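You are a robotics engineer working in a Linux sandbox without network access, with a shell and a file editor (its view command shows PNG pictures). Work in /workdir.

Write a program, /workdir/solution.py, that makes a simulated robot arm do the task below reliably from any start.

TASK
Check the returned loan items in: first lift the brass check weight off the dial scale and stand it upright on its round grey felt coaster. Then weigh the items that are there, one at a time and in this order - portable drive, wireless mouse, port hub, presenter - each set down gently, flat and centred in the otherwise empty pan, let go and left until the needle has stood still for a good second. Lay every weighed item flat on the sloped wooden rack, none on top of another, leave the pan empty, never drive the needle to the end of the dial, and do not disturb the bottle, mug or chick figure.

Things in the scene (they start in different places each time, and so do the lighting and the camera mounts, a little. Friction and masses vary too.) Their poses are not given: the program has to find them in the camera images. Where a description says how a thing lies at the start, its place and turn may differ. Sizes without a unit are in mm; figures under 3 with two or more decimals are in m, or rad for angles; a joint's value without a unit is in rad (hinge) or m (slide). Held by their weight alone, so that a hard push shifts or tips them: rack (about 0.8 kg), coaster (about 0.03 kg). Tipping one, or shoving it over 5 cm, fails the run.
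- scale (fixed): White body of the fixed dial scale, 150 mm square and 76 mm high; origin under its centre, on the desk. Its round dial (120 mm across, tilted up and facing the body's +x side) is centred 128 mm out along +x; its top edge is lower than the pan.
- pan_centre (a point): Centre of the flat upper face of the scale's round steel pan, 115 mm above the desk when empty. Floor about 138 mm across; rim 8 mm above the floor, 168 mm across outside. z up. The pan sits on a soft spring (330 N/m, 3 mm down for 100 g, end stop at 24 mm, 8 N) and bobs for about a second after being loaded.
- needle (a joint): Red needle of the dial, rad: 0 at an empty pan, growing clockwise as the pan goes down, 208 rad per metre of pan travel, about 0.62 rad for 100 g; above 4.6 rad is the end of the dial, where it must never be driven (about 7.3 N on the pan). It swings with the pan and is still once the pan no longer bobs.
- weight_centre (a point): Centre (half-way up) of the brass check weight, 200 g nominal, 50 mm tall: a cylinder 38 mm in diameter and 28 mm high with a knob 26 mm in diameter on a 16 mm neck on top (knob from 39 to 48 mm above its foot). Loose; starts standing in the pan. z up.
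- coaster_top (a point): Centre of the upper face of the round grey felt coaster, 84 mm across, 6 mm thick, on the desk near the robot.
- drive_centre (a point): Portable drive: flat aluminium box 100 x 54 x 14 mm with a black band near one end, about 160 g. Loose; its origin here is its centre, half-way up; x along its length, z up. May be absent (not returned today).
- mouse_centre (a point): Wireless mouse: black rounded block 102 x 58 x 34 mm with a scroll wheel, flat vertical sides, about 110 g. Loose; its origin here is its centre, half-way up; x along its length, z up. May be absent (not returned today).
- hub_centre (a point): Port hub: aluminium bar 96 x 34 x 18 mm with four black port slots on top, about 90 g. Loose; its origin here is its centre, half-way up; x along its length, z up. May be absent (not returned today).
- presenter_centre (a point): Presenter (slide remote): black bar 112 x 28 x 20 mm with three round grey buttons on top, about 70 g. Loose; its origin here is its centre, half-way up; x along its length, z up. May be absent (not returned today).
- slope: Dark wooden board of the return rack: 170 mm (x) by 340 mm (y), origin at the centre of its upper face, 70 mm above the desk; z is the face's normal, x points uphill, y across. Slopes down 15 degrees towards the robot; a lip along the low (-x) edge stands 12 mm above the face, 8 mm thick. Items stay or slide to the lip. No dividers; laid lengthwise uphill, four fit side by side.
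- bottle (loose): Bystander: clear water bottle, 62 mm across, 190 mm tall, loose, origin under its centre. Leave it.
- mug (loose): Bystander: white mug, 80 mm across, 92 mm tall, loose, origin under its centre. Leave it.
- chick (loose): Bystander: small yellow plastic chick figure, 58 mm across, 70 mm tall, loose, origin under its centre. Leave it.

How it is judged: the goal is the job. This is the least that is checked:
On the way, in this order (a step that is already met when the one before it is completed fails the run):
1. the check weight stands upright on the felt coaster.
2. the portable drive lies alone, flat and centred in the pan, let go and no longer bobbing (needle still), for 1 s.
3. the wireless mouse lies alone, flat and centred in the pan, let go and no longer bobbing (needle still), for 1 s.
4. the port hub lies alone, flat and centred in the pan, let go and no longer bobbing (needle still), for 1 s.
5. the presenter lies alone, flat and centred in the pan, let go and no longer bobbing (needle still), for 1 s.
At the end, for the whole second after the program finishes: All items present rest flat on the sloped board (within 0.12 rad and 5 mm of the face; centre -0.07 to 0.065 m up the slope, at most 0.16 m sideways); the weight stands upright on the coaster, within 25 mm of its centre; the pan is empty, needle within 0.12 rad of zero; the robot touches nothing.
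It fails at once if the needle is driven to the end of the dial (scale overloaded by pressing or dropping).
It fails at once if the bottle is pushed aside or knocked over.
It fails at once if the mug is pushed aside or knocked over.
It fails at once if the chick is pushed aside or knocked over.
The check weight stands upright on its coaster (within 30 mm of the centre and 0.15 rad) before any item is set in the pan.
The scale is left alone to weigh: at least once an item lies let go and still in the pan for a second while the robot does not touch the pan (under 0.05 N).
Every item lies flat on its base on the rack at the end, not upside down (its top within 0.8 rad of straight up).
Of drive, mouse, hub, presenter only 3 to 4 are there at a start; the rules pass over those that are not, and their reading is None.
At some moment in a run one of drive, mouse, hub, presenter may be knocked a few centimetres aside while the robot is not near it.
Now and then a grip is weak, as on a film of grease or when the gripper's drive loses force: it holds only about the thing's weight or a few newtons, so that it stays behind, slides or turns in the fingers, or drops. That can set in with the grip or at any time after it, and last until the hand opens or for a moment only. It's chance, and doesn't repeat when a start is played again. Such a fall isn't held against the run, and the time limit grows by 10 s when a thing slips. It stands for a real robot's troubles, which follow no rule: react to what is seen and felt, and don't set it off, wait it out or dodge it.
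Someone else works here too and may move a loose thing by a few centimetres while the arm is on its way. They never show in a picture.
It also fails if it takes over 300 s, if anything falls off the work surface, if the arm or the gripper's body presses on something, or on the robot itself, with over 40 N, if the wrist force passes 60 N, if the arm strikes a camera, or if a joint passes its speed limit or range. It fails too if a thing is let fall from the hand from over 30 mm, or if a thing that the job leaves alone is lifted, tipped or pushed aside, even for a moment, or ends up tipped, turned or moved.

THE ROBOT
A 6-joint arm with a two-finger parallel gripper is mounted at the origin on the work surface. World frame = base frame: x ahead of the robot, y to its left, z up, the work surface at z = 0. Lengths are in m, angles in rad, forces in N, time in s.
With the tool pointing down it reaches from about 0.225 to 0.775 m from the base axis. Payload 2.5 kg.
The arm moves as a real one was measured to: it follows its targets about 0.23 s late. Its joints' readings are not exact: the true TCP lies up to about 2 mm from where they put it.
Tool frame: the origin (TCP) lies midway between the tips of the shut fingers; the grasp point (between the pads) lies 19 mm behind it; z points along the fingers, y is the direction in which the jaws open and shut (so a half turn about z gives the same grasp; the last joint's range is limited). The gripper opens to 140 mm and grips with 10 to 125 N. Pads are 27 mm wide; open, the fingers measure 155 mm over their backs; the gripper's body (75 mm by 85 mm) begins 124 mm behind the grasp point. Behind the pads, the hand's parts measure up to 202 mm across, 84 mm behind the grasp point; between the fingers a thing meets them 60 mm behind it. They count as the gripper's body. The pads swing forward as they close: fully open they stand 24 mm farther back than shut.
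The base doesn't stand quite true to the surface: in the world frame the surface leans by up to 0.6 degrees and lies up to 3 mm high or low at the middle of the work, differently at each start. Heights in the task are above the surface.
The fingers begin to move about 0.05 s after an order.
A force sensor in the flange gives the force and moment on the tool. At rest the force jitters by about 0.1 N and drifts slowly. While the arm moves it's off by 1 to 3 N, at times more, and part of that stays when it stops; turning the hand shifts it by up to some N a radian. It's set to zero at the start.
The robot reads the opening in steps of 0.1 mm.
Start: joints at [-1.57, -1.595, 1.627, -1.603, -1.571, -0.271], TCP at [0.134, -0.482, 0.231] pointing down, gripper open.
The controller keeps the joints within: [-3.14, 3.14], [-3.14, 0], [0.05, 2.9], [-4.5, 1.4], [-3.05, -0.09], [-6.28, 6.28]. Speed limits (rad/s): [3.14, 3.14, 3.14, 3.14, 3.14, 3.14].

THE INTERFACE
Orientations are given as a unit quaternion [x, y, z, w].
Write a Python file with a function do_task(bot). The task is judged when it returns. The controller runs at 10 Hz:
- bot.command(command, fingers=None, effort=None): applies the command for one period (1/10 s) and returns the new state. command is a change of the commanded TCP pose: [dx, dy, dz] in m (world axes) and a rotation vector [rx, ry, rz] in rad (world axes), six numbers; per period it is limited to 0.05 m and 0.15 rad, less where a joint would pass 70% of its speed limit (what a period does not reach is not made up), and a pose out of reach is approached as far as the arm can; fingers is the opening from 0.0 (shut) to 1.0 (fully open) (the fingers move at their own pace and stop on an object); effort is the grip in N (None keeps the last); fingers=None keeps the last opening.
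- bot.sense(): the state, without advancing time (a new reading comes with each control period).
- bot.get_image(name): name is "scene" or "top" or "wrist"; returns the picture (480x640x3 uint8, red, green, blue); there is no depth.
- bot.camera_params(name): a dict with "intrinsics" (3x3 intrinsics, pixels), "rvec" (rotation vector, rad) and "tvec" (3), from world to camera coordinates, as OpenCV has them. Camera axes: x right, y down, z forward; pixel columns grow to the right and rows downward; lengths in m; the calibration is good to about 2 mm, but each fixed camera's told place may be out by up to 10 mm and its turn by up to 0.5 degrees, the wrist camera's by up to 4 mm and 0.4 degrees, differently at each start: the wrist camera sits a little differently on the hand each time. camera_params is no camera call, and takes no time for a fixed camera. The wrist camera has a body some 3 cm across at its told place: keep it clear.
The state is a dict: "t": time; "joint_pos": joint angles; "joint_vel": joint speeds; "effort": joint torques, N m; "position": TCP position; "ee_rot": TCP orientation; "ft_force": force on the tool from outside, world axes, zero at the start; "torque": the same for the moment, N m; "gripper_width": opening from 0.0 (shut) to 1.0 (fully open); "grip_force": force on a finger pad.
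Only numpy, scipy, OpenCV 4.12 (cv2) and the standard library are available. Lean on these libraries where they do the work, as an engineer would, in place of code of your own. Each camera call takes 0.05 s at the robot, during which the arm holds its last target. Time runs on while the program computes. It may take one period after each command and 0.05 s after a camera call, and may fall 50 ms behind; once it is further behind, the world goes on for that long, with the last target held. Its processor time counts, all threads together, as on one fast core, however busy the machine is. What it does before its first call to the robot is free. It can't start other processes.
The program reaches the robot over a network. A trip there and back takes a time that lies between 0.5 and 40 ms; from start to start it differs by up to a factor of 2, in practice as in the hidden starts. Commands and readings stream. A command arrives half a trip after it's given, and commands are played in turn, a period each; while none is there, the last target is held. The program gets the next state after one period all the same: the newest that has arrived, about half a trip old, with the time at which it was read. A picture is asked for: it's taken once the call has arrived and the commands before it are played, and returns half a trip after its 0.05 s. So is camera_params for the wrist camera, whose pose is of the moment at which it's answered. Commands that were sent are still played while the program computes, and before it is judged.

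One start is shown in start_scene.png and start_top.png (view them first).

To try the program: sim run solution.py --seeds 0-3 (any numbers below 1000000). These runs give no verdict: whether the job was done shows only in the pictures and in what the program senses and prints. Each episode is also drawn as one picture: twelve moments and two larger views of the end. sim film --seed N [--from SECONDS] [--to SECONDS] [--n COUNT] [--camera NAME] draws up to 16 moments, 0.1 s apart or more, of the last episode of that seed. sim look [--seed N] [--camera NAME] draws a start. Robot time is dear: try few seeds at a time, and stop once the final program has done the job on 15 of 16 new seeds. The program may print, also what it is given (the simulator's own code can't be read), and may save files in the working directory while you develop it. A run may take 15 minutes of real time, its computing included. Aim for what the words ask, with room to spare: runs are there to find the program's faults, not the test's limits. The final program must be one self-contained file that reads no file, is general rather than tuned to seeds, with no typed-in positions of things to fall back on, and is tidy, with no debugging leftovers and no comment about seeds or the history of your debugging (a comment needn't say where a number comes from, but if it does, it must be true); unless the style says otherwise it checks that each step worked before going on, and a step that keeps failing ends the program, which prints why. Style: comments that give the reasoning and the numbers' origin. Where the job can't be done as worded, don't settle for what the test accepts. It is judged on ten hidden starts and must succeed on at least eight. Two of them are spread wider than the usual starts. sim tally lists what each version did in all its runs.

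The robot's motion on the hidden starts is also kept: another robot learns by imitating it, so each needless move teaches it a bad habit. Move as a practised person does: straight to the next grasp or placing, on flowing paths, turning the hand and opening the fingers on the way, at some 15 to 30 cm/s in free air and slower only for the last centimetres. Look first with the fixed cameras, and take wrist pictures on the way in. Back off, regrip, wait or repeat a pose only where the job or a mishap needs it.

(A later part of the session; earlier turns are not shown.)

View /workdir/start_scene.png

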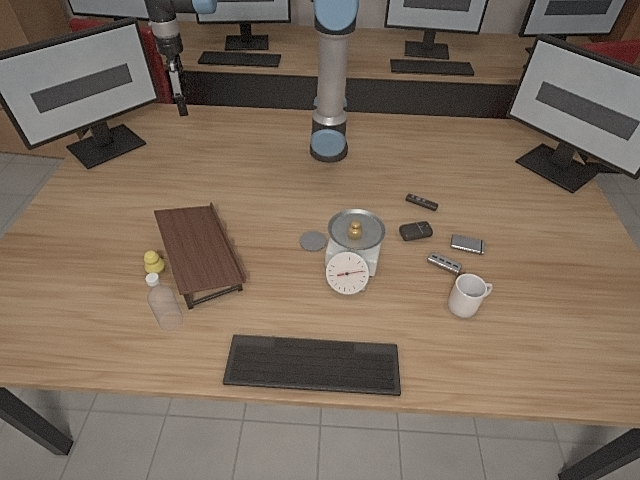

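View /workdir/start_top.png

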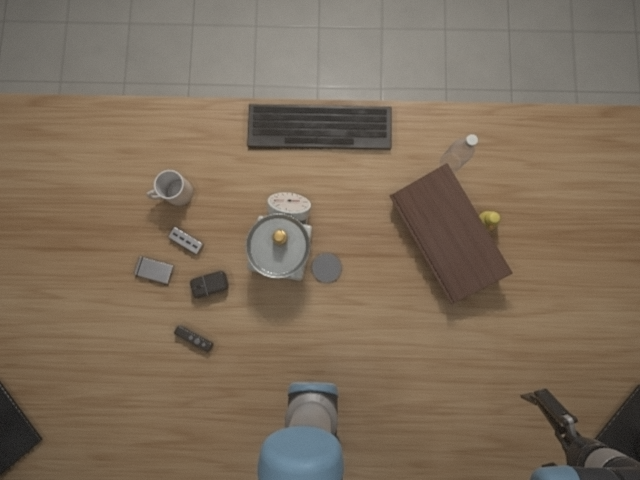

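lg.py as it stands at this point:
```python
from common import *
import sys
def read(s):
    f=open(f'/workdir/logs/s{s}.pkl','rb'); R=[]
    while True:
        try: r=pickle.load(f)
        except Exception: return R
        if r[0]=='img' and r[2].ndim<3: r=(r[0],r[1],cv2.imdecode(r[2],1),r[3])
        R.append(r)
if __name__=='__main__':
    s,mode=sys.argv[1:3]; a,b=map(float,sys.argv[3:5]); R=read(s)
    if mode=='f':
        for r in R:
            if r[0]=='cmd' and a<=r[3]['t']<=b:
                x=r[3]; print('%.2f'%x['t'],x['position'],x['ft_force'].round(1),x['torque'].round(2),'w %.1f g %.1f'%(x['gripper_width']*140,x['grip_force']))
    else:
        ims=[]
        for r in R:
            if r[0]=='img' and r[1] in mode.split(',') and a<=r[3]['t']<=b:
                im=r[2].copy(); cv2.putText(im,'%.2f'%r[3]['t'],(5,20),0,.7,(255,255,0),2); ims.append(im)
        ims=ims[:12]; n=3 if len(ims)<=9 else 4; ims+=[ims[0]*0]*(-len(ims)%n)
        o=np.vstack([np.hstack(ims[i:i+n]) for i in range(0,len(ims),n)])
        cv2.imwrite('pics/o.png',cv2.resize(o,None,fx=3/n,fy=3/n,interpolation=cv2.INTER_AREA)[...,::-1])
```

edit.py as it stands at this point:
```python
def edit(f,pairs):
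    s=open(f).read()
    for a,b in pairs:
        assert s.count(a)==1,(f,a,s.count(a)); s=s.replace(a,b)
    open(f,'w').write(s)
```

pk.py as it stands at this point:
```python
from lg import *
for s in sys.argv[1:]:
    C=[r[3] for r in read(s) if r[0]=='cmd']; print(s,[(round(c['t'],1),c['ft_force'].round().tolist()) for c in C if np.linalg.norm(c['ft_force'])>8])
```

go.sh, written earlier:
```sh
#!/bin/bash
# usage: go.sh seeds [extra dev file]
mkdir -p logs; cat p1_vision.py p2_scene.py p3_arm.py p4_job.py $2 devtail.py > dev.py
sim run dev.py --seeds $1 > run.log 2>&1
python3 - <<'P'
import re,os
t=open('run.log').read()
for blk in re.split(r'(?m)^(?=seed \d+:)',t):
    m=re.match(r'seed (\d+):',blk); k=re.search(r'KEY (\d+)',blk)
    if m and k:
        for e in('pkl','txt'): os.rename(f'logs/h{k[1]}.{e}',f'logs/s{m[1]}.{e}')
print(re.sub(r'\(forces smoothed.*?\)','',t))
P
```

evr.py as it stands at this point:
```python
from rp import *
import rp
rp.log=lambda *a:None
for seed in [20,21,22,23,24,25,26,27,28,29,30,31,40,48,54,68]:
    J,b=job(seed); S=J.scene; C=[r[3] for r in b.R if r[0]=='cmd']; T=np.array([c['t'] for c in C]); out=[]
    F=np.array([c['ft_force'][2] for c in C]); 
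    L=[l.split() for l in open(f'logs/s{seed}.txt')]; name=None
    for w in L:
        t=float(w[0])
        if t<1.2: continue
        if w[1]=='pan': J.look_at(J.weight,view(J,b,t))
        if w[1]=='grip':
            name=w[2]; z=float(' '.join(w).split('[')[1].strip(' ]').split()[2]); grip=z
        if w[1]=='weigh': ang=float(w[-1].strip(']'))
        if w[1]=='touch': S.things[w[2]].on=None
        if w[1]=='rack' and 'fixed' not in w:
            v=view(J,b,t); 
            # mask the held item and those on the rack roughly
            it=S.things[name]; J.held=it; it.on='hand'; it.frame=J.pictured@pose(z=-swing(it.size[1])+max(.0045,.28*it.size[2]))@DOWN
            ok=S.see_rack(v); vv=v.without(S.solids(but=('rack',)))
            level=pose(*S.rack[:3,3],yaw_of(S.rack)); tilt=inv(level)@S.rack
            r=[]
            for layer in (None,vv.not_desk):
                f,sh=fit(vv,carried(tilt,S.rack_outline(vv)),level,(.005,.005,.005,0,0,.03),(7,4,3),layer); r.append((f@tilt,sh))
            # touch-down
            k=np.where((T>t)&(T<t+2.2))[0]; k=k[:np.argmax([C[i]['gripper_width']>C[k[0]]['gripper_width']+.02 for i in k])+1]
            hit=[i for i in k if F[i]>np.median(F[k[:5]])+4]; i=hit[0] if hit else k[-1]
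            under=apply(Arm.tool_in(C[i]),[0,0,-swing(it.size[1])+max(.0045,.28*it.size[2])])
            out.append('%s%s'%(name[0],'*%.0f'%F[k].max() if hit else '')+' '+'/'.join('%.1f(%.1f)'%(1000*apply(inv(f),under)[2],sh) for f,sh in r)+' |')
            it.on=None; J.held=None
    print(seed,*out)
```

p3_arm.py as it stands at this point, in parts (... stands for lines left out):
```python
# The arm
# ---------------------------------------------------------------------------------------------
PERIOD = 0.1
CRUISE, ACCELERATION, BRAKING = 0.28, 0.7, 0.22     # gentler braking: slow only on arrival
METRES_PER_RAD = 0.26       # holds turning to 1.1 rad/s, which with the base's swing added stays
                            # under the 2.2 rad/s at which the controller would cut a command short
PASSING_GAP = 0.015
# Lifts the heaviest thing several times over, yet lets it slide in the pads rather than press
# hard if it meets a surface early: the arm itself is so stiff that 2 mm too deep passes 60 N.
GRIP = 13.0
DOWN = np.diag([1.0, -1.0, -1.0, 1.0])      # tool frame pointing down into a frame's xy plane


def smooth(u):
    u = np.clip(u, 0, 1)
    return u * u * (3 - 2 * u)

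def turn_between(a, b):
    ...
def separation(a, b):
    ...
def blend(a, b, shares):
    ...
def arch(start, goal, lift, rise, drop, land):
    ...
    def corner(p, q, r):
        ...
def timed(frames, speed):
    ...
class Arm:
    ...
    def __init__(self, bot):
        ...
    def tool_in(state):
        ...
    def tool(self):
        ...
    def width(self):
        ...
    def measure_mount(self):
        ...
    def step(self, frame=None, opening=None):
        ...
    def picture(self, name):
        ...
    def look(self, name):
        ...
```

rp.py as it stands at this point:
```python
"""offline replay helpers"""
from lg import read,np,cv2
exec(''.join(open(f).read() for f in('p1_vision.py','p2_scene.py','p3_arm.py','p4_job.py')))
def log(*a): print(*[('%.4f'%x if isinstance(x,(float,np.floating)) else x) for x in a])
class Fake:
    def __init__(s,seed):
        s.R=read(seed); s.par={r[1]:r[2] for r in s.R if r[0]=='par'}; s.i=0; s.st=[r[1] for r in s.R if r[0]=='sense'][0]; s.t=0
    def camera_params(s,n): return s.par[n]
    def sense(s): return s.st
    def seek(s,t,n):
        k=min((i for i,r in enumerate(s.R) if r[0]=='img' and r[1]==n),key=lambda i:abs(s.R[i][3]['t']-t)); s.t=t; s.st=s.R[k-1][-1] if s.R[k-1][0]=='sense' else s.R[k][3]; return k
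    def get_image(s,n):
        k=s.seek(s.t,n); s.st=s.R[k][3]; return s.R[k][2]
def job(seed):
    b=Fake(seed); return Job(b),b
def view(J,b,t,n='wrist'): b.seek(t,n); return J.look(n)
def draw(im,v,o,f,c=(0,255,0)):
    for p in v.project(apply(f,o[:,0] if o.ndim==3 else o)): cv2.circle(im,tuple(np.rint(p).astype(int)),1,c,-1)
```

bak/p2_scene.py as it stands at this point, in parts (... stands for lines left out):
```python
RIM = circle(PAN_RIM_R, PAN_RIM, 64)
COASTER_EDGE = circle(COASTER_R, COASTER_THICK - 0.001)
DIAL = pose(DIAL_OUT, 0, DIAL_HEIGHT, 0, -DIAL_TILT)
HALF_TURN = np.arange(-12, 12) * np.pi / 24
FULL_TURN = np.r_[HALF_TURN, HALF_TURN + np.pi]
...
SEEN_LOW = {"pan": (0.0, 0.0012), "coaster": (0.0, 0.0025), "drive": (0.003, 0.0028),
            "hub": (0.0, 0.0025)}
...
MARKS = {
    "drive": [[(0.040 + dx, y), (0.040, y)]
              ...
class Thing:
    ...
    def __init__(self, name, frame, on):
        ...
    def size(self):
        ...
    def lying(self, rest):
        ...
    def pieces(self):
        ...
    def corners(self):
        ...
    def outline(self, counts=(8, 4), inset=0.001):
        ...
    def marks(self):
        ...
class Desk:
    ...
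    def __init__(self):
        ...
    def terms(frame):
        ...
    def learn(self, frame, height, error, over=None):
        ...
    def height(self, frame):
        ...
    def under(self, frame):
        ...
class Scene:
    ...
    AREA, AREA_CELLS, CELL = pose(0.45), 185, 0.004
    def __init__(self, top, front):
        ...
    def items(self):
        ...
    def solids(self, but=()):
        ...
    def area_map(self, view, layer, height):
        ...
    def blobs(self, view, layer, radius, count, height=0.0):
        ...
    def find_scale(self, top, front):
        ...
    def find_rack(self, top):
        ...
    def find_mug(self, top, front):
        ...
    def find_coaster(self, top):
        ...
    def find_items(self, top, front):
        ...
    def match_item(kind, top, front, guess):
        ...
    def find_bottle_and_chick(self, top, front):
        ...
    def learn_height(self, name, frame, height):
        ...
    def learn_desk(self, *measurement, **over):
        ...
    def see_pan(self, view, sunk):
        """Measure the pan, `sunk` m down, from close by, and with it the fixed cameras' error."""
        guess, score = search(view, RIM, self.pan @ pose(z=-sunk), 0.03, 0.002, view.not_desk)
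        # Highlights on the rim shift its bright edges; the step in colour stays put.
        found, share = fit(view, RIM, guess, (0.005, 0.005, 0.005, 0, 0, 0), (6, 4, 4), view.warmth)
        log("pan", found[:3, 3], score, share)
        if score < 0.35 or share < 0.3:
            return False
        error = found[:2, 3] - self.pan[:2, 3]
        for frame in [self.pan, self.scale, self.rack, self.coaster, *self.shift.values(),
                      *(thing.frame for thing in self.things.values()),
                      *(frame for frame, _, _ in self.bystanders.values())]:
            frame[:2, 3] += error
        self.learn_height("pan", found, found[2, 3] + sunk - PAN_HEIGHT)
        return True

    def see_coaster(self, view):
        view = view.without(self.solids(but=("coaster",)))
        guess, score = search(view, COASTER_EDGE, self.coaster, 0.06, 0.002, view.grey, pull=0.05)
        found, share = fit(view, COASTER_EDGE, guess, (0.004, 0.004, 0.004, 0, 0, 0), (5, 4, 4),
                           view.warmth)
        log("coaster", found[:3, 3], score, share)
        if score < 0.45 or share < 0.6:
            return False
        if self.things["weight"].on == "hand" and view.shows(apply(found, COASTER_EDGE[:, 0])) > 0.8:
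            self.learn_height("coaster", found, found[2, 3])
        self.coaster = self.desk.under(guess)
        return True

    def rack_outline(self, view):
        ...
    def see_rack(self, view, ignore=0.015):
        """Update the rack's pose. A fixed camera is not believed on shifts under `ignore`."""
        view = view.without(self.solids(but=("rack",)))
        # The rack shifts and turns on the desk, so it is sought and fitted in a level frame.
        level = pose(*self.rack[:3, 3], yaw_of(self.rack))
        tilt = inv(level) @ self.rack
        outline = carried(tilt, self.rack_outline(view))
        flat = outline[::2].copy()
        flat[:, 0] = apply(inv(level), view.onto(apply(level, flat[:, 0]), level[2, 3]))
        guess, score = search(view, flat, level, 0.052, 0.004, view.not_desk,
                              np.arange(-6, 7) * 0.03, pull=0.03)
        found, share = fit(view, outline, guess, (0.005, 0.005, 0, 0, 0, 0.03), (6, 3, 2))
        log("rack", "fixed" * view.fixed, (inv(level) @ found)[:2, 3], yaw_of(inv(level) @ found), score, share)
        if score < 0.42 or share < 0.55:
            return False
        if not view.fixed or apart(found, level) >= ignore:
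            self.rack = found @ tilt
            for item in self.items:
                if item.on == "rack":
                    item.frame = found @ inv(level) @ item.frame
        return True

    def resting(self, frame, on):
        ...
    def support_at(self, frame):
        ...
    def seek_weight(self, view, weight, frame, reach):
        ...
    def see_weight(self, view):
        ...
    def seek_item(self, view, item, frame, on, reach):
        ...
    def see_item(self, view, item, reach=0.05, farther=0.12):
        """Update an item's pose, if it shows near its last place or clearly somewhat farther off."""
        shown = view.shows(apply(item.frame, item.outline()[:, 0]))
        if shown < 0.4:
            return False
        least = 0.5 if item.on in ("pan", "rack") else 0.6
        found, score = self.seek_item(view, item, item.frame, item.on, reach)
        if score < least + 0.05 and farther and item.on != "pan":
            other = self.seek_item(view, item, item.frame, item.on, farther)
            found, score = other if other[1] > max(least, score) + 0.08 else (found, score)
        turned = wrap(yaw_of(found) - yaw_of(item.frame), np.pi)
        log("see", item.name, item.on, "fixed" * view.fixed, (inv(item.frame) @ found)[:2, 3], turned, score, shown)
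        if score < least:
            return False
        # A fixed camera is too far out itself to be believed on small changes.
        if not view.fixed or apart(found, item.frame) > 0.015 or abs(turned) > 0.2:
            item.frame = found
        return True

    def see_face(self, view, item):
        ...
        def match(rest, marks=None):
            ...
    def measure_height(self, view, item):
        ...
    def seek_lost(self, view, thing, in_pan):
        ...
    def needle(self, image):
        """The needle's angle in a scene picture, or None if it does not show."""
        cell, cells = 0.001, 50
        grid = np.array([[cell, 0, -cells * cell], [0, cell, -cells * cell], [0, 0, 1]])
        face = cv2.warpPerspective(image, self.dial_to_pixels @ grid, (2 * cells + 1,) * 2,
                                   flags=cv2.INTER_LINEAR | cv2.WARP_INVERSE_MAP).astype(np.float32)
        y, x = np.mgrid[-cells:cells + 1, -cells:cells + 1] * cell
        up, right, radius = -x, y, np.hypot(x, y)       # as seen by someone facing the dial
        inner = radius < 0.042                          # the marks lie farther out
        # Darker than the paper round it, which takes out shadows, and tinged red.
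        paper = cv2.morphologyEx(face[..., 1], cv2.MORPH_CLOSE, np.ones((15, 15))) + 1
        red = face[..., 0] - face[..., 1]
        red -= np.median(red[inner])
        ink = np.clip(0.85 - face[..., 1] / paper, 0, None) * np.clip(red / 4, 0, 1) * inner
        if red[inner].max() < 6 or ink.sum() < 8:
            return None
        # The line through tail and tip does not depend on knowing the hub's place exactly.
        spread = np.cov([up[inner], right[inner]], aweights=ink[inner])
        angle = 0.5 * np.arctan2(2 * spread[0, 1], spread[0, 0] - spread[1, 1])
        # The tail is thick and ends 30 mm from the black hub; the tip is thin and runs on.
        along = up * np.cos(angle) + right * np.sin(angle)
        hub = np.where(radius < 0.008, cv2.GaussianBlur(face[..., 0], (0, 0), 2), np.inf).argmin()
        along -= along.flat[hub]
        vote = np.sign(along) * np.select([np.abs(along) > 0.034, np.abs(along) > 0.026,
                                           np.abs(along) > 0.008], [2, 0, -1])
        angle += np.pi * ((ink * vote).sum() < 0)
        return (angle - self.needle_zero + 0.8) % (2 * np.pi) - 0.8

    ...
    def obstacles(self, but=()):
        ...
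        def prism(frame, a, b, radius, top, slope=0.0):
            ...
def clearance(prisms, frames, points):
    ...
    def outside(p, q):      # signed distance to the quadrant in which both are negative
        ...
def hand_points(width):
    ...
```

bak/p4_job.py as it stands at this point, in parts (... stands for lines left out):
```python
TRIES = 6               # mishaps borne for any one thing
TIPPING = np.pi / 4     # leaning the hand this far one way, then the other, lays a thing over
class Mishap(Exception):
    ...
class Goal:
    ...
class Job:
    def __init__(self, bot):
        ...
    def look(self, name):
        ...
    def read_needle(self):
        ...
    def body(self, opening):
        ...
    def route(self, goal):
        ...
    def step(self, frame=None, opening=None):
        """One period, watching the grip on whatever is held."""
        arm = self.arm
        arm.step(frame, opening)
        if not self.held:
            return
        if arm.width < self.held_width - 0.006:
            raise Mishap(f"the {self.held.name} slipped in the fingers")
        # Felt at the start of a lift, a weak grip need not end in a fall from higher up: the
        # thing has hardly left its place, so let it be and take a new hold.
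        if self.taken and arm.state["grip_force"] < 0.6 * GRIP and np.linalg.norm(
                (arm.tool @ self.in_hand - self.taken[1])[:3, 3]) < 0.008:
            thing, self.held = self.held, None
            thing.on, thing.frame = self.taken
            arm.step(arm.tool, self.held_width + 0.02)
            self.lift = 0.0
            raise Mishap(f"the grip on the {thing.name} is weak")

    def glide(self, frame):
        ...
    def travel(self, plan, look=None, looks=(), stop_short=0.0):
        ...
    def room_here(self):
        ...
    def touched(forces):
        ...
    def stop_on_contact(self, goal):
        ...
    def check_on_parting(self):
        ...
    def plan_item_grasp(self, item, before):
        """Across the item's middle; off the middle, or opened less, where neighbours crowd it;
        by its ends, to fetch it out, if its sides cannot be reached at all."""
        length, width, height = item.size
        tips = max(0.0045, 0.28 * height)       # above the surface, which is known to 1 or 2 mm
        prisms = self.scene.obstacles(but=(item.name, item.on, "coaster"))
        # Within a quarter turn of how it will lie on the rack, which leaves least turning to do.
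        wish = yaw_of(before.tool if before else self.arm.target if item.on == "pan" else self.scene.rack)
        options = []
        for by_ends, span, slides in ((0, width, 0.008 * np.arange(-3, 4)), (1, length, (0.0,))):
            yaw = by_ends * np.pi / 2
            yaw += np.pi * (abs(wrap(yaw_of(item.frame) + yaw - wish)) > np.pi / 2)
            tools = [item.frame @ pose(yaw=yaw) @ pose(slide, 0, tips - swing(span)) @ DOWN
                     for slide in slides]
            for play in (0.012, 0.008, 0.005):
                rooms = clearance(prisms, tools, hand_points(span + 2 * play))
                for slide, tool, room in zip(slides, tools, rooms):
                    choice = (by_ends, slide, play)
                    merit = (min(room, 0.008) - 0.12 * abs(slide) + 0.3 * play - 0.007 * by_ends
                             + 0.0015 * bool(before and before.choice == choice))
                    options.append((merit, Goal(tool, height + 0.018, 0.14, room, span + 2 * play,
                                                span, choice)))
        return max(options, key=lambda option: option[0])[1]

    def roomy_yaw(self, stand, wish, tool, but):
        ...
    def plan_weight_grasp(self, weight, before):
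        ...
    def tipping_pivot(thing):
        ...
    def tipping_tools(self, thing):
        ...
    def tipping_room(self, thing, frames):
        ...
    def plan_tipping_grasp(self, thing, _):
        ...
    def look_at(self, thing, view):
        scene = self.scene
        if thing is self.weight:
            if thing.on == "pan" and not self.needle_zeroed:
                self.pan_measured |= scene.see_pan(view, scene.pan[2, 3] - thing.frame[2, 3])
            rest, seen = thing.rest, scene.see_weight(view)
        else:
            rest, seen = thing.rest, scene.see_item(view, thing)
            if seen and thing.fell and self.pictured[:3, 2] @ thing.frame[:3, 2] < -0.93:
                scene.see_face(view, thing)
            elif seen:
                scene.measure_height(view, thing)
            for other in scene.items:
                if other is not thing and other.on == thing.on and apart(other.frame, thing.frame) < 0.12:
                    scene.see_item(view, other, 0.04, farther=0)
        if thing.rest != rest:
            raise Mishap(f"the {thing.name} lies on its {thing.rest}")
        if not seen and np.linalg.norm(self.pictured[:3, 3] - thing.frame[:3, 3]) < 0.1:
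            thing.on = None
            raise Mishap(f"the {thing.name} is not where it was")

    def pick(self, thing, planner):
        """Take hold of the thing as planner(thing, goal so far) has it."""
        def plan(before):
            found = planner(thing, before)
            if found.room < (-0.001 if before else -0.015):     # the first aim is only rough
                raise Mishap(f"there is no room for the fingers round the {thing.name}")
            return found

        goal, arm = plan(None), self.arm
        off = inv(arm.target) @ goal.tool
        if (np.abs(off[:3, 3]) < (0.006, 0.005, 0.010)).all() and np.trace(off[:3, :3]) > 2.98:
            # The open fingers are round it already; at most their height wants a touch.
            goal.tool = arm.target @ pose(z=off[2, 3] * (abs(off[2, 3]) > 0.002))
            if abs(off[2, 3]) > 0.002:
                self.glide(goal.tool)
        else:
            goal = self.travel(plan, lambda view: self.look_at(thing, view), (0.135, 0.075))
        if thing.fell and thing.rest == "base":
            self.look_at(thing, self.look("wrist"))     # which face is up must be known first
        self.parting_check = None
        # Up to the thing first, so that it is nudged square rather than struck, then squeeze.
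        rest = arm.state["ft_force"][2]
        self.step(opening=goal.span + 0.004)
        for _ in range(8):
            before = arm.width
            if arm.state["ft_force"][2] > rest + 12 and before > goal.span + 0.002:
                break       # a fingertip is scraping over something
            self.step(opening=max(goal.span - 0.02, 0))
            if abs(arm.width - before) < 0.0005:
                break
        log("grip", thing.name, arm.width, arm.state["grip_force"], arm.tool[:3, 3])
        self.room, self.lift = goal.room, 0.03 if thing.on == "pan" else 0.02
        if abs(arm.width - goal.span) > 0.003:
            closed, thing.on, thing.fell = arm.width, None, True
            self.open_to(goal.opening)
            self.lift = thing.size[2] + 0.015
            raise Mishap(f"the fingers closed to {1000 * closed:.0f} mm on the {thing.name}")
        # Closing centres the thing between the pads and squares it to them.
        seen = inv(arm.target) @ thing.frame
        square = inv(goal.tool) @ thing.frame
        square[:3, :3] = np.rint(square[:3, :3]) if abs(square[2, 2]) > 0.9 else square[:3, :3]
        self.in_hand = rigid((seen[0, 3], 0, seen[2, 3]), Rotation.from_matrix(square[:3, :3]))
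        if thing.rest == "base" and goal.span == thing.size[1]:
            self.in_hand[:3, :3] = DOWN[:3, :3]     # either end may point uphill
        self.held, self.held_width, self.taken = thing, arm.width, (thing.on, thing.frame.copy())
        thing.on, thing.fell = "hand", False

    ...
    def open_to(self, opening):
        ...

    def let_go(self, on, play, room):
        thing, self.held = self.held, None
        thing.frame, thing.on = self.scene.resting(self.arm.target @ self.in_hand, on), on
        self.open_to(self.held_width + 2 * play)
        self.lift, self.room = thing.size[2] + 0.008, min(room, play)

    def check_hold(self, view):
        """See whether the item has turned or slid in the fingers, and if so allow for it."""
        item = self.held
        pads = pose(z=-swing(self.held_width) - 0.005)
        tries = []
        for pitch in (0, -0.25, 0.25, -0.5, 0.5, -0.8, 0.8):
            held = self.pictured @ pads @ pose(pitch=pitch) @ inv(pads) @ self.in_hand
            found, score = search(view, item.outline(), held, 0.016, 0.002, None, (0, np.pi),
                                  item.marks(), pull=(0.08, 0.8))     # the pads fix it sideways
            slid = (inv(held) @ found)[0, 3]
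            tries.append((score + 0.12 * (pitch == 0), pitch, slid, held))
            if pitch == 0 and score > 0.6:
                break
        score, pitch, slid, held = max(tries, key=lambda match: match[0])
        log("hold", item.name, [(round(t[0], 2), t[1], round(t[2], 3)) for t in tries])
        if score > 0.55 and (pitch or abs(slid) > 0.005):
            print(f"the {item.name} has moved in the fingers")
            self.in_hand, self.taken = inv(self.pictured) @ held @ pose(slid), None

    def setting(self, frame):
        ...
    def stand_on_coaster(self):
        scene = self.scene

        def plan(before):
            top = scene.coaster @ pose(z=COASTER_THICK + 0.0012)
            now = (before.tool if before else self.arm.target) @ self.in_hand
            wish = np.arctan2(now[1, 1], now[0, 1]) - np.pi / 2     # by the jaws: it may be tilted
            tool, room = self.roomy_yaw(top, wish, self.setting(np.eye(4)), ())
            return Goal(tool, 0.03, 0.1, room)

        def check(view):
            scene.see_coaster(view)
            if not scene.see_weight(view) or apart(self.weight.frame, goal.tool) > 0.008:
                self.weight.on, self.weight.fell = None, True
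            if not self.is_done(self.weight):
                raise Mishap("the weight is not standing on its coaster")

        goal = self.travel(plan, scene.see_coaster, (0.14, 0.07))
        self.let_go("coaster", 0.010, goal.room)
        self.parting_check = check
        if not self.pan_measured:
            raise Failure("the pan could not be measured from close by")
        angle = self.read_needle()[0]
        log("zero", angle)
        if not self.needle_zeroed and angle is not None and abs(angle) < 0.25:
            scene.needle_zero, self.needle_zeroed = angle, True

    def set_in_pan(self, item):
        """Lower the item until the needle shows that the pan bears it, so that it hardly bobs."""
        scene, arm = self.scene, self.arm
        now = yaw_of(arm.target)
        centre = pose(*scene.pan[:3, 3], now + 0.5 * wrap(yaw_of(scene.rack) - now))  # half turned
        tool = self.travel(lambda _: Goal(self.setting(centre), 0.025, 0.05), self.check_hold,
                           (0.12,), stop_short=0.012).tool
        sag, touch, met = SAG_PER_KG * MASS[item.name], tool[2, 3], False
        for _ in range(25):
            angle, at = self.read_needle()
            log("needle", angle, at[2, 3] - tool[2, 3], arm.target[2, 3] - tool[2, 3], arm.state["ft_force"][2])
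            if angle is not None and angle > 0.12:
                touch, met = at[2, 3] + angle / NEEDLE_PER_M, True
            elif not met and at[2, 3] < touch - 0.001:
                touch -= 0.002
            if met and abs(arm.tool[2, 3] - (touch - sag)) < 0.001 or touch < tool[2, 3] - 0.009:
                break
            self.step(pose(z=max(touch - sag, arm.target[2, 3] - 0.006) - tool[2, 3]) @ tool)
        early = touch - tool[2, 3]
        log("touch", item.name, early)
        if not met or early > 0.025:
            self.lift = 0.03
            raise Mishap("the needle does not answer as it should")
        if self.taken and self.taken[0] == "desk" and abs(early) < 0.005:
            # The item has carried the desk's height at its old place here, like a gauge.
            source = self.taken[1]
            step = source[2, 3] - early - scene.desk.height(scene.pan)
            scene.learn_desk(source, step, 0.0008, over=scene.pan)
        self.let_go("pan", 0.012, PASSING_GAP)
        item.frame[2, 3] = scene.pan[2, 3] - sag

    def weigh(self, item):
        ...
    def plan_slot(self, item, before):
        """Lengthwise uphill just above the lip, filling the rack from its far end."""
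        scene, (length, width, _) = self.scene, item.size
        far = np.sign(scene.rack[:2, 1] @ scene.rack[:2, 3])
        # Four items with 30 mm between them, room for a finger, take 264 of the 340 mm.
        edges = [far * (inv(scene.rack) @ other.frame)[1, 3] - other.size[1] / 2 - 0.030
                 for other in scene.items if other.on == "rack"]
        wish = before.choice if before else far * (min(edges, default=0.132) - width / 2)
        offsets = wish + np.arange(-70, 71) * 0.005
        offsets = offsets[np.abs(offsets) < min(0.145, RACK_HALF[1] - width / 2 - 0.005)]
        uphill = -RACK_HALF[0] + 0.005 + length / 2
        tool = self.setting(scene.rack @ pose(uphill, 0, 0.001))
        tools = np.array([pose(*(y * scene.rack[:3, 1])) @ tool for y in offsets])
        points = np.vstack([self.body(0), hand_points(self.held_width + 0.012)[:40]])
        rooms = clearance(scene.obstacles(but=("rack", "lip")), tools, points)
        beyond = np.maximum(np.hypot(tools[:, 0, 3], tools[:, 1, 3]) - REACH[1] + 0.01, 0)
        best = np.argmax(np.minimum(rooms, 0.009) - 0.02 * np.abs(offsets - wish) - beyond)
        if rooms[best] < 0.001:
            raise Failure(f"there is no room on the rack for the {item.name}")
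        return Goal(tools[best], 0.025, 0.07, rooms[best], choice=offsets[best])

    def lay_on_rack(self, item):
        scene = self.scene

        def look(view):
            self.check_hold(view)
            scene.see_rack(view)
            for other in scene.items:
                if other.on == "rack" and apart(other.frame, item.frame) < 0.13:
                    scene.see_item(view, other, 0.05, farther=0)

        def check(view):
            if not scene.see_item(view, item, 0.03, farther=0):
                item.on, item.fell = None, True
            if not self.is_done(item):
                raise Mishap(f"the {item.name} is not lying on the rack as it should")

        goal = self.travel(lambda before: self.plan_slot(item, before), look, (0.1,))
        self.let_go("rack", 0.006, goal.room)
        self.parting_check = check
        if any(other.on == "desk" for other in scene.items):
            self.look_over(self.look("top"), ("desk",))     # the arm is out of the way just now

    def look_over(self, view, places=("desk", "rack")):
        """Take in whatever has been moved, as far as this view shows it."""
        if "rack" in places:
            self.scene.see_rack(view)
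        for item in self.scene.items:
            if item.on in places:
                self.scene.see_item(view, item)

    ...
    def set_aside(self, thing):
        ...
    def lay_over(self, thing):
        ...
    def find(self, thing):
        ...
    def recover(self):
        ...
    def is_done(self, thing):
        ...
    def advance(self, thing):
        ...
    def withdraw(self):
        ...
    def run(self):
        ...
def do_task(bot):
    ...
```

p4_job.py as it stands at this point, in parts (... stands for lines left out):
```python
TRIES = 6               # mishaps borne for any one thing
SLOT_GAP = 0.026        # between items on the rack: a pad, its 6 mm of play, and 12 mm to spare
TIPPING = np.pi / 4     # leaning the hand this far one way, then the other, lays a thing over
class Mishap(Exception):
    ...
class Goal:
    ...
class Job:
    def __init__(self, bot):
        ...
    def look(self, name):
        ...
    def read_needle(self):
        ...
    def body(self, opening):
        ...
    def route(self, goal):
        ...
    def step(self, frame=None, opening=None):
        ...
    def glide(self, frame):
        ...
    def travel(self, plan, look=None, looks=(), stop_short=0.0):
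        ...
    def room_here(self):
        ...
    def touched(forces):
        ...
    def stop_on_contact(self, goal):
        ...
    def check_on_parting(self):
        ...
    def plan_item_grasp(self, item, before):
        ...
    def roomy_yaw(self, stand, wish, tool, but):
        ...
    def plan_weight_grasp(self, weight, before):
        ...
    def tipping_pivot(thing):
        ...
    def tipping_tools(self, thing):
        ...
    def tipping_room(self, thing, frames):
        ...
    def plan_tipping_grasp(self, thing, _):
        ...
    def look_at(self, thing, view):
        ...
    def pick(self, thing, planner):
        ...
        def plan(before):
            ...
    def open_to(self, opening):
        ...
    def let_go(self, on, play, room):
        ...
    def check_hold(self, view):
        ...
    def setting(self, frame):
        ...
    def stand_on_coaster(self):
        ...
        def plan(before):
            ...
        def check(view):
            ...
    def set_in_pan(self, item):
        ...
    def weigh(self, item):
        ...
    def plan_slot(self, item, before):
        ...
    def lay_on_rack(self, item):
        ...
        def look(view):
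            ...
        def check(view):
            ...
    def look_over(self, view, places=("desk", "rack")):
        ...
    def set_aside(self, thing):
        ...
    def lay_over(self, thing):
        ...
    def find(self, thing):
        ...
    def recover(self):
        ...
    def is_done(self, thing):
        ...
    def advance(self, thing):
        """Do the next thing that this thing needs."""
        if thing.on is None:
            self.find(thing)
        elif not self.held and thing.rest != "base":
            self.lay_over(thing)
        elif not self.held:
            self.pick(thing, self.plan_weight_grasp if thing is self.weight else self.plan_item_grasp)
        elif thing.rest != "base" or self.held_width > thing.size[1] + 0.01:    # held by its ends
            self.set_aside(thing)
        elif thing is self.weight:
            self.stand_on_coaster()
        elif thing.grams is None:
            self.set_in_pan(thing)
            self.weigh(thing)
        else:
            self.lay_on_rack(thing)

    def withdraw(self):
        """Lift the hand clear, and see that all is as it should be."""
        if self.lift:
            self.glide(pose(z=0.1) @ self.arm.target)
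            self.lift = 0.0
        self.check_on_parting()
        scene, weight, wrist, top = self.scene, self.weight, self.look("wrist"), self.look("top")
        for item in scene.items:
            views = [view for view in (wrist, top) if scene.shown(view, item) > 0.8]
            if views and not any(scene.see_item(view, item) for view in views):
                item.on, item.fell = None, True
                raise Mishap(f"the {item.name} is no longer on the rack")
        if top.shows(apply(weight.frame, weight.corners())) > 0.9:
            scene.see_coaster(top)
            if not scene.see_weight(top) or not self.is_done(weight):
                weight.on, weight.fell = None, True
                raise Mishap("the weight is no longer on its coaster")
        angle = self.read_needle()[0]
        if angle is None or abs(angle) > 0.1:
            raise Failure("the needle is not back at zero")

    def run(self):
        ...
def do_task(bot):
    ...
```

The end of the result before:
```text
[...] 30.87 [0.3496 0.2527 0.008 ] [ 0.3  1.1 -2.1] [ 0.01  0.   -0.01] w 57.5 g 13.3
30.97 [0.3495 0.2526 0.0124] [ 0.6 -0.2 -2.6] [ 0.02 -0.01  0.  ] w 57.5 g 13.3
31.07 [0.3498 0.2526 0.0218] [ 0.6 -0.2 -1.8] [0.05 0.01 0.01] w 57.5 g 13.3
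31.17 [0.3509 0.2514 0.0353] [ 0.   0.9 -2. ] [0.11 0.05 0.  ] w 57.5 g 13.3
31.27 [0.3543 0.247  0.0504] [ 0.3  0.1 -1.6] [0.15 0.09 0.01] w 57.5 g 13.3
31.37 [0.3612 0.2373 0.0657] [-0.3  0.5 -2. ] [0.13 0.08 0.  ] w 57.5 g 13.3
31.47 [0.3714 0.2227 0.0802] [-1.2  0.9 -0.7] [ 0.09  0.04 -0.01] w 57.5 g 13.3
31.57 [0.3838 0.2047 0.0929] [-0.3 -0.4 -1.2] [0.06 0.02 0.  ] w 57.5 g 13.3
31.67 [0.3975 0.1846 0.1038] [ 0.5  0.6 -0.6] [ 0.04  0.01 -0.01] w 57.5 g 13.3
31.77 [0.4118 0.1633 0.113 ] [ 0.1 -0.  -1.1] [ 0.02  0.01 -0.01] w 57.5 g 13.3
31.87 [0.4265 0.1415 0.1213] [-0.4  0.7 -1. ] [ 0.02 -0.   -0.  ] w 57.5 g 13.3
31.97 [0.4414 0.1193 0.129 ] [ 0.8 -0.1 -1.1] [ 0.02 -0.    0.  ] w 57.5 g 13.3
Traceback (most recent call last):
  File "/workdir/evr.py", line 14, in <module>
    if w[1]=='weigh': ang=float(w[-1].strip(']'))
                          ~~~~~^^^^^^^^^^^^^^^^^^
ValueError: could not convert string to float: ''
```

```bash
cd /workdir && sed -i "/w\[1\]=='weigh'/d" evr.py; python3 evr.py; python3 lg.py 68 f 36.4 37.4; grep -h " grip " logs/s{20,21,22,25,27,40,48}.txt | awk '{printf "%s %.0f, ",substr($3,1,1),$5}'
```

```text
20 m 3.2(1.0)/9.0(1.0) | h 1.6(1.0)/4.2(0.9) | p 1.8(1.0)/4.3(0.9) |
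21 d 1.2(1.0)/4.8(1.0) | m 0.0(1.0)/3.2(0.9) | h 2.1(1.0)/3.1(0.8) | p*5 4.3(1.0)/12.3(0.9) |
22 d -0.2(1.0)/5.5(1.0) | m -0.0(1.0)/2.8(0.8) | h 1.0(1.0)/2.7(0.8) | p 14.2(1.0)/5.2(1.0) |
23 d 2.7(1.0)/5.4(1.0) | m 1.8(1.0)/4.6(0.9) | h 1.6(1.0)/3.7(0.9) | p 1.4(1.0)/4.2(1.0) |
24 m 5.3(1.0)/9.2(0.9) | h 1.9(1.0)/4.1(0.9) | p 1.4(0.9)/3.4(1.0) |
25 d 1.6(1.0)/4.9(1.0) | m 0.0(1.0)/3.5(1.0) | h 2.3(1.0)/5.4(0.9) |
26 d 9.3(0.8)/11.8(0.9) | m 3.5(0.7)/4.7(0.8) | h*13 10.1(0.9)/10.7(0.9) | p 7.7(0.8)/8.8(0.9) |
27 d 3.4(1.0)/7.7(1.0) | m 3.1(1.0)/5.9(0.8) | h*11 3.4(1.0)/3.5(0.9) | p 2.2(1.0)/5.9(0.9) |
28 d 2.2(0.9)/5.9(0.8) | m 1.9(1.0)/4.7(1.0) | h 2.1(0.9)/3.6(0.8) | p 12.4(0.9)/0.1(0.7) |
29 d 6.6(0.6)/8.0(1.0) | h*7 2.4(0.8)/5.0(0.7) | p*4 3.6(0.6)/5.2(0.8) |
30 m*10 5.9(0.8)/4.4(1.0) | h 3.8(0.8)/4.0(0.9) | p 2.9(0.8)/5.5(0.8) |
31 d 5.1(1.0)/10.4(1.0) | m 4.2(1.0)/5.6(0.8) | h 3.4(1.0)/5.6(0.9) | p 3.1(1.0)/6.2(1.0) |
40 m 1.8(1.0)/5.8(1.0) | h*10 3.1(1.0)/6.4(0.9) | p*15 2.9(0.9)/6.4(0.9) |
48 d 2.3(1.0)/5.2(1.0) | m 2.3(1.0)/4.3(0.9) | h 1.7(1.0)/3.1(0.9) | p 13.8(1.0)/3.8(1.0) |
54 d 0.6(0.8)/2.6(0.9) | m 2.1(0.9)/4.8(0.9) | p 4.5(0.9)/3.6(1.0) |
68 d*21 12.9(0.9)/17.2(0.9) | m*45 5.4(0.9)/11.1(0.5) | h 0.7(1.0)/4.7(0.9) | p 3.2(1.0)/10.1(0.9) |
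36.49 [ 0.5757 -0.0836  0.1201] [ 1.  -0.1  0.6] [0. 0. 0.] w 81.5 g 0.0
36.66 [ 0.5757 -0.0836  0.1201] [0.9 0.5 0.2] [0. 0. 0.] w 73.7 g 0.0
36.76 [ 0.5757 -0.0836  0.1201] [ 0.5 -0.5 -0.3] [-0.08  0.06 -0.  ] w 57.3 g 19.1
36.86 [ 0.5757 -0.0836  0.1201] [0.7 0.3 0.2] [0.01 0.02 0.  ] w 57.3 g 19.2
36.96 [ 0.5757 -0.0836  0.1202] [0.9 0.3 0.5] [-0.02 -0.06  0.  ] w 57.3 g 19.2
37.06 [ 0.5756 -0.0836  0.1213] [ 1.   0.4 -0.2] [-0.01 -0.06  0.  ] w 57.3 g 19.2
37.16 [ 0.5755 -0.0835  0.1254] [ 0.7 -0.4 -2.1] [ 0.02 -0.01  0.01] w 57.3 g 19.2
37.26 [ 0.5756 -0.0836  0.1341] [ 1.1  0.9 -1.3] [ 0.03 -0.02  0.01] w 57.3 g 19.2
37.36 [ 0.575  -0.0848  0.1455] [ 0.9  1.  -1.3] [ 0.09 -0.06 -0.  ] w 57.3 g 19.2
w 16, m 14, m 20, h 14, h 18, p 16, p 14, p 18, w 17, d 14, d 19, m 14, m 19, h 14, h 18, p 14, p 17, w 16, d 14, d 19, m 14, m 20, m 20, h 14, h 18, p 14, p 18, w 16, d 14, d 19, m 14, m 20, h 14, h 18, w 16, d 14, d 19, m 14, m 19, h 14, h 18, p 14, p 17, w 16, m 16, m 14, m 20, h 14, h 18, p 14, p 18, w 17, d 14, d 19, m 14, m 20, h 16, h 14, h 18, p 14, p 18,
```

```bash
cd /workdir && python3 - <<'E'
s=open('evr.py').read()
s=s.replace("out.append('%s%s'","R.append((name[0]+('*%.0f'%F[k].max() if hit else ''),under,r[0][0],r[1][0]));0 and out.append('%s%s'").replace("out=[]","out=[];R=[]")
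s=s.replace("print(seed,*out)","""fz=np.array([[-apply(inv(r[2]),u)[2] for r in R] for _,u,_,_ in R]); ref=np.median(fz,axis=1)
    print(seed,' | '.join('%s gap %.1f'%(r[0],-1000*g) for r,g in zip(R,ref)),'   fits',(1000*(fz[1]-ref[1])).round(1))""")
open('evr2.py','w').write(s)
E
python3 evr2.py; grep -E "height|touch" logs/s68.txt;  python3 lg.py 68 wrist 23 60
```

View /workdir/pics/o.png

```text
20 m gap 2.5 | h gap 2.2 | p gap 1.8    fits [-0.6  0.7  0. ]
21 d gap 0.5 | m gap 1.4 | h gap 2.7 | p*5 gap 2.8    fits [-0.7  1.4  0.7 -1.5]
22 d gap -0.1 | m gap -0.1 | h gap 1.0 | p gap 1.1    fits [  0.1  -0.    0.  -13.2]
23 d gap 1.2 | m gap 2.3 | h gap 1.5 | p gap 1.5    fits [-1.3  0.5 -0.1  0.1]
24 m gap 3.5 | h gap 1.9 | p gap 1.6    fits [-1.8  0.   0.2]
25 d gap 1.5 | m gap 0.8 | h gap 2.3    fits [-0.   0.8  0. ]
26 d gap 8.2 | m gap 9.7 | h*13 gap 8.1 | p gap 8.5    fits [-1.   6.2 -2.1  1. ]
27 d gap 2.7 | m gap 3.2 | h*11 gap 3.3 | p gap 2.6    fits [-0.6  0.1 -0.1  0.4]
28 d gap 1.2 | m gap 2.8 | h gap 3.2 | p gap 2.2    fits [ -0.9   0.9   1.2 -10.2]
29 d gap 1.4 | h*7 gap 3.2 | p*4 gap 3.6    fits [-5.6  0.7  0. ]
30 m*10 gap 3.7 | h gap 4.0 | p gap 2.9    fits [-2.1  0.2  0. ]
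31 d gap 4.5 | m gap 4.1 | h gap 4.4 | p gap 3.2    fits [-0.7 -0.1  1.   0.1]
40 m gap 0.5 | h*10 gap 3.6 | p*15 gap 2.9    fits [-1.3  0.5  0. ]
48 d gap 1.6 | m gap 2.9 | h gap 2.7 | p gap 2.7    fits [ -0.6   0.6   1.  -11. ]
54 d gap 0.8 | m gap 2.1 | p gap 1.3    fits [ 0.4  0.  -3.2]
68 d*21 gap 1.6 | m*45 gap 6.3 | h gap 2.3 | p gap 2.3    fits [-11.3   0.9   1.6  -0.9]
  3.42 height pan 0.0018 0.0000
  3.79 height pan 0.0010 0.0015
  9.50 height drive 0.0058 0.0010
  9.96 height drive 0.0057 0.0031
 15.72 height drive 0.0006 0.0021
 15.99 height drive -0.0007 0.0017
 20.32 touch drive 0.0022
 33.90 touch mouse 0.0009
 43.10 height hub 0.0044 0.0014
 43.46 height hub 0.0039 0.0018
 47.61 touch hub 0.0012
 62.91 touch presenter 0.0002
```

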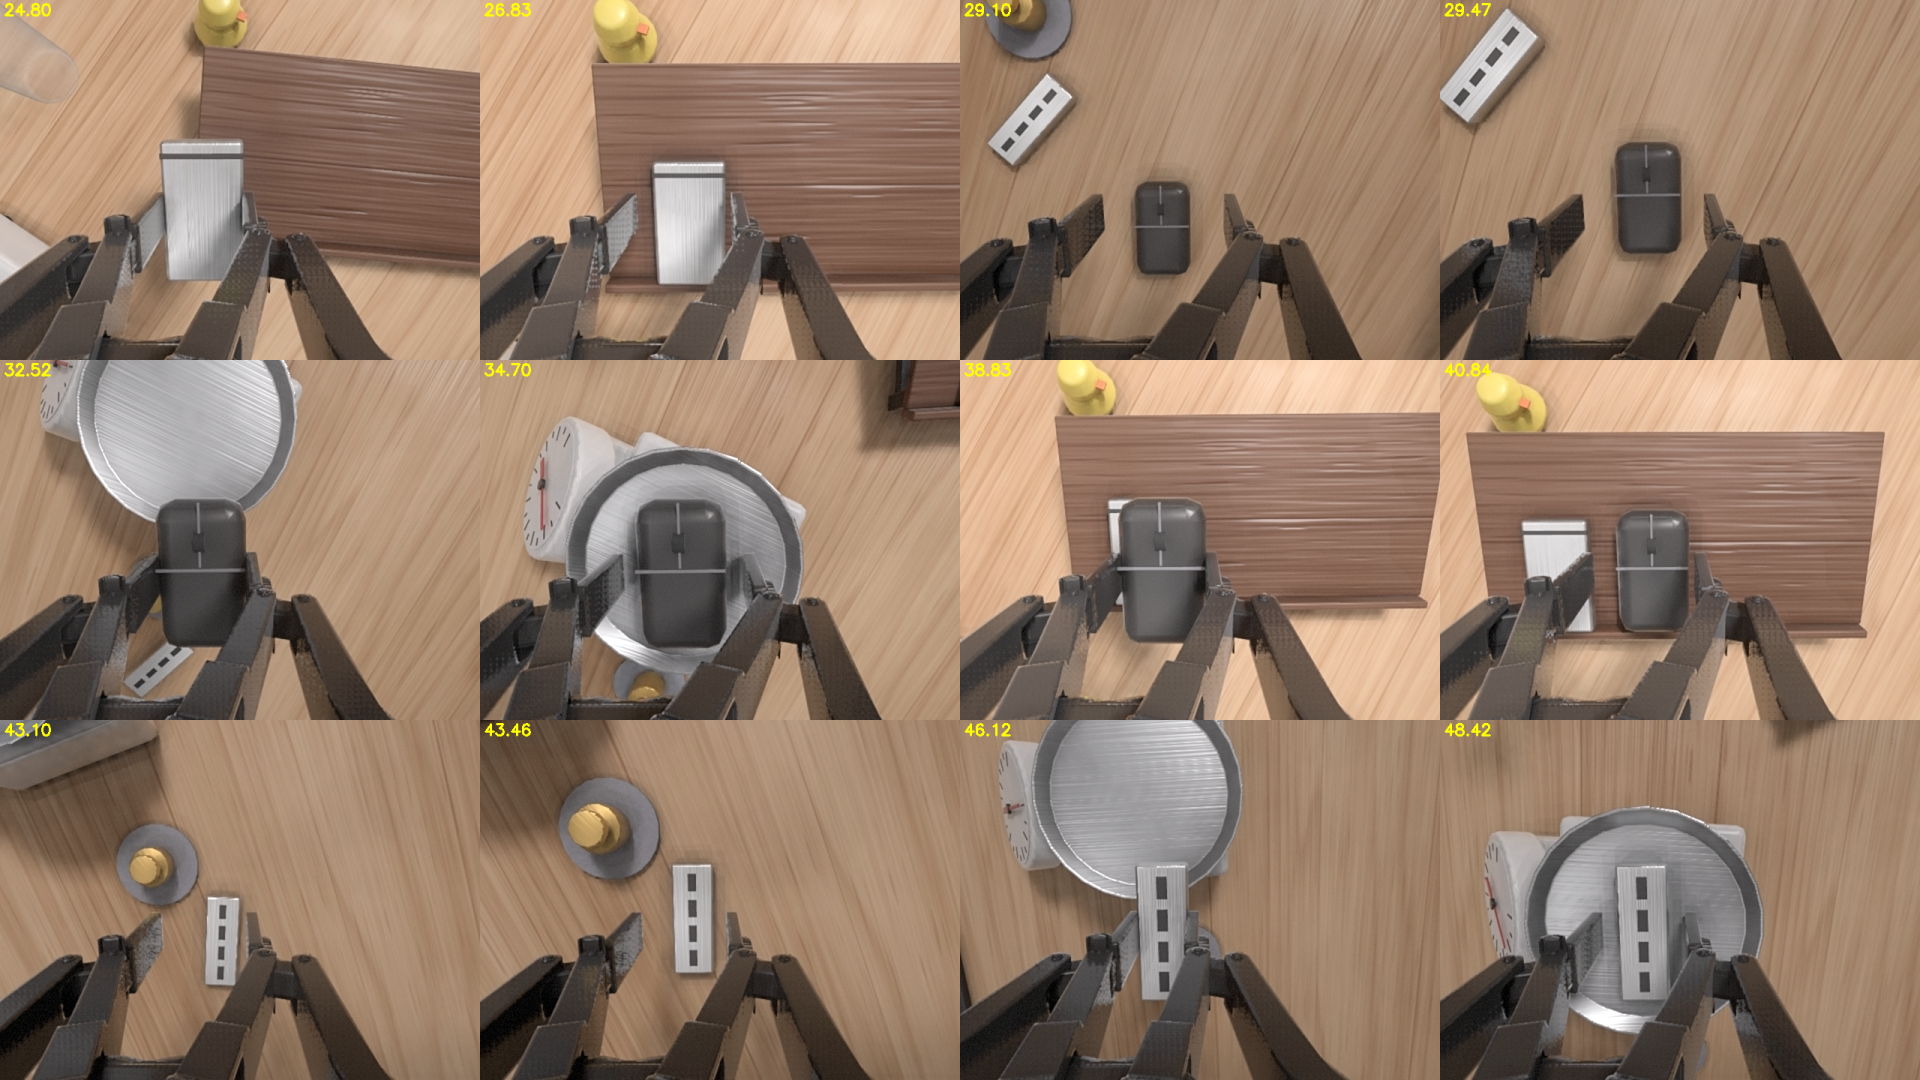

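```bash
cd /workdir && python3 - <<'E'
from edit import edit
edit('p3_arm.py',[('''# Lifts the heaviest thing several times over, yet lets it slide in the pads rather than press
# hard if it meets a surface early: the arm itself is so stiff that 2 mm too deep passes 60 N.
GRIP = 13.0
''','''# The gripper's least. It bears the heaviest thing (2 N) several times over, yet lets a thing that
# meets a surface early slide in the pads: the arm itself is so stiff that 2 mm too deep is 60 N.
GRIP = 10.0
''')])
edit('p2_scene.py',[
('''        if score < 0.45 or share < 0.6:
            return False
''','''        if score < 0.33 or share < (0.6 if score > 0.45 else 0.85):     # half hidden, it scores low
            return False
'''),
('''        """Update the rack's pose. A fixed camera is not believed on shifts under `ignore`."""
        view = view.without(self.solids(but=("rack",)))
''','''        """Update the rack's pose, and return the view as it agrees with that (None if unseen).

        In a fixed camera, a shift under `ignore` is put down to the camera and not to the rack.
        """
        whole, view = view, view.without(self.solids(but=("rack",)))
'''),
('''            return False
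        if not view.fixed or apart(found, level) >= ignore:
            self.rack = found @ tilt
            for item in self.items:
                if item.on == "rack":
                    item.frame = found @ inv(level) @ item.frame
        return True
''','''            return None
        if view.fixed and apart(found, level) < ignore:
            return whole.moved(level @ inv(found))
        self.rack = found @ tilt
        for item in self.items:
            if item.on == "rack":
                item.frame = found @ inv(level) @ item.frame
        return whole
'''),
('''        if not view.fixed or apart(found, item.frame) > 0.015 or abs(turned) > 0.2:
''','''        doubt = 0.008 if item.on == "rack" else 0.015
        if not view.fixed or apart(found, item.frame) > doubt or abs(turned) > 0.2:
'''),
])
edit('p4_job.py',[
('''< 0.6 * GRIP and''','''< 0.7 * GRIP and'''),
('''        wish = yaw_of(before.tool if before else self.arm.target if item.on == "pan" else self.scene.rack)''','''        wish = yaw_of(before.tool if before else self.scene.rack)'''),
('''        # Up to the thing first, so that it is nudged square rather than struck, then squeeze.
        rest = arm.state["ft_force"][2]
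        self.step(opening=goal.span + 0.004)
''','''        # Up to the thing first, then squeeze: pads that arrive at full speed lock half as tight again.
        rest = arm.state["ft_force"][2]
        for gap in (0.003, 0.001):
            self.step(opening=goal.span + gap)
'''),
('''        now = yaw_of(arm.target)
        centre = pose(*scene.pan[:3, 3], now + 0.5 * wrap(yaw_of(scene.rack) - now))  # half turned
        tool = self.travel(lambda _: Goal(self.setting(centre), 0.025, 0.05), self.check_hold,
                           (0.12,), stop_short=0.012).tool
''','''        # Half of the turn that the rack will need; none if it is to be taken up another way.
        now, by_ends = yaw_of(arm.target @ self.in_hand), self.held_by_ends()
        centre = pose(*scene.pan[:3, 3], now + 0.5 * wrap(yaw_of(scene.rack) - now) * (not by_ends))
        tool = self.travel(lambda _: Goal(self.setting(centre), 0.025, 0.05), self.check_hold,
                           () if by_ends else (0.12,), stop_short=0.012).tool
'''),
('''    def check_hold(self''','''    def held_by_ends(self):
        return self.held_width > self.held.size[1] + 0.01

    def check_hold(self'''),
('''        elif thing.rest != "base" or self.held_width > thing.size[1] + 0.01:    # held by its ends
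''','''        elif thing.rest != "base" or thing.grams and self.held_by_ends():
'''),
('''pose(uphill, 0, 0.001)''','''pose(uphill, 0, 0.002)'''),
('''            self.check_hold(view)
            scene.see_rack(view)
            for other in scene.items:
                if other.on == "rack" and apart(other.frame, item.frame) < 0.13:
''','''            # The first picture shows the neighbours, which in the second are behind what is held.
            slot = self.plan_slot(item, None).tool
            if separation(self.pictured, slot) < 0.13:
                self.check_hold(view)
                scene.see_rack(view)
            for other in scene.items:
                if other.on == "rack" and apart(other.frame, slot) < 0.11:
'''),
('''look, (0.1,))''','''look, (0.2, 0.1))'''),
('''        if "rack" in places:
            self.scene.see_rack(view)
        for item in self.scene.items:
            if item.on in places:
                self.scene.see_item(view, item)
''','''        views = {"desk": view, "rack": self.scene.see_rack(view) if rack else None}
        for item in self.scene.items:
            if views.get(item.on):
                self.scene.see_item(views[item.on], item)
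'''),
('''places=("desk", "rack")):''','''rack=True):'''),
('''self.look_over(self.look("top"), ("desk",))''','''self.look_over(self.look("top"), rack=False)'''),
('''            views = [view for view in (wrist, top) if scene.shown(view, item) > 0.8]
''','''            views = [view for view in (wrist, over_rack) if scene.shown(view, item) > 0.8]
'''),
('''self.look("wrist"), self.look("top")
''','''self.look("wrist"), self.look("top")
        over_rack = scene.see_rack(top) or top
'''),
])
# hand the goal to look() rather than plan twice
s=open('p4_job.py').read()
s=s.replace('''            slot = self.plan_slot(item, None).tool
            if separation(self.pictured, slot) < 0.13:''','''            if separation(self.pictured, aim.tool) < 0.13:''').replace('apart(other.frame, slot)','apart(other.frame, aim.tool)')
s=s.replace('''        scene = self.scene

        def look(view):
            # The first''','''        scene, aim = self.scene, self.plan_slot(item, None)

        def look(view):
            # The first''').replace("self.travel(lambda before: self.plan_slot(item, before), look,","self.travel(lambda before: self.plan_slot(item, before) if before else aim, look,")
s=s.replace("separation(self.pictured, aim.tool) < 0.13","separation(self.pictured, aim.tool) < 0.15")
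open('p4_job.py','w').write(s)
E
./go.sh 68,40,54,41 | cut -c1-220;  grep -h " grip " logs/s{68,40,54,41}.txt | awk '{printf "%s %.0f, ",substr($3,1,1),$5}'; python3 pk.py 68 40 54 41
```

```text
seed 68: ran (73.98 s, 1.18 s of it while the program computed)
  peaks : {'wrist_N': 3.83, 'joint_speed': 0.44}; upsets: ['coaster was moved 26 mm at 4.1 s', 'presenter knocked at 30.9 s']
  printed:
    KEY 17676356
    drive: 135 g
    mouse: 93 g
    the hub slipped in the fingers
    hub: 110 g
    presenter: 67 g
    All items are weighed and on the rack.
seed 40: ran (58.43 s, 1.88 s of it while the program computed)
  peaks : {'wrist_N': 3.65, 'joint_speed': 0.4}; upsets: ['hub knocked at 20.8 s']
  printed:
    KEY 17554358
    mouse: 95 g
    hub: 108 g
    the grip on the presenter is weak
    presenter: 70 g
    All items are weighed and on the rack.
seed 54: ran (55.0 s, 2.15 s of it while the program computed)
  peaks : {'wrist_N': 6.48, 'joint_speed': 0.37}; upsets: ['coaster was moved 30 mm at 4.1 s', 'drive knocked at 28.8 s']
  printed:
    KEY 17962560
    drive: 150 g
    mouse: 129 g
    presenter: 59 g
    All items are weighed and on the rack.
seed 41: ran (70.98 s, 2.98 s of it while the program computed)
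  peaks : {'wrist_N': 3.16, 'joint_speed': 0.33}; upsets: ['coaster was moved 15 mm at 3.1 s']
  printed:
    KEY 17385513
    drive: 185 g
    mouse: 92 g
    hub: 88 g
    presenter: 69 g
    All items are weighed and on the rack.
seed 40 drawn, picture: /workdir/pics/film_91_40.png
seed 41 drawn, picture: /workdir/pics/film_91_41.png
seed 54 drawn, picture: /workdir/pics/film_91_54.png
seed 68 drawn, picture: /workdir/pics/film_91_68.png
4 run

w 12, d 12, d 14, m 11, m 15, h 11, h 11, h 13, p 11, p 13, w 12, m 12, m 15, h 11, h 13, p 11, t 0, p 11, p 13, w 12, d 11, d 14, m 11, m 15, p 11, p 13, w 12, d 11, d 14, m 11, m 15, h 11, h 13, p 11, p 13, 68 []
40 []
54 []
41 []
```

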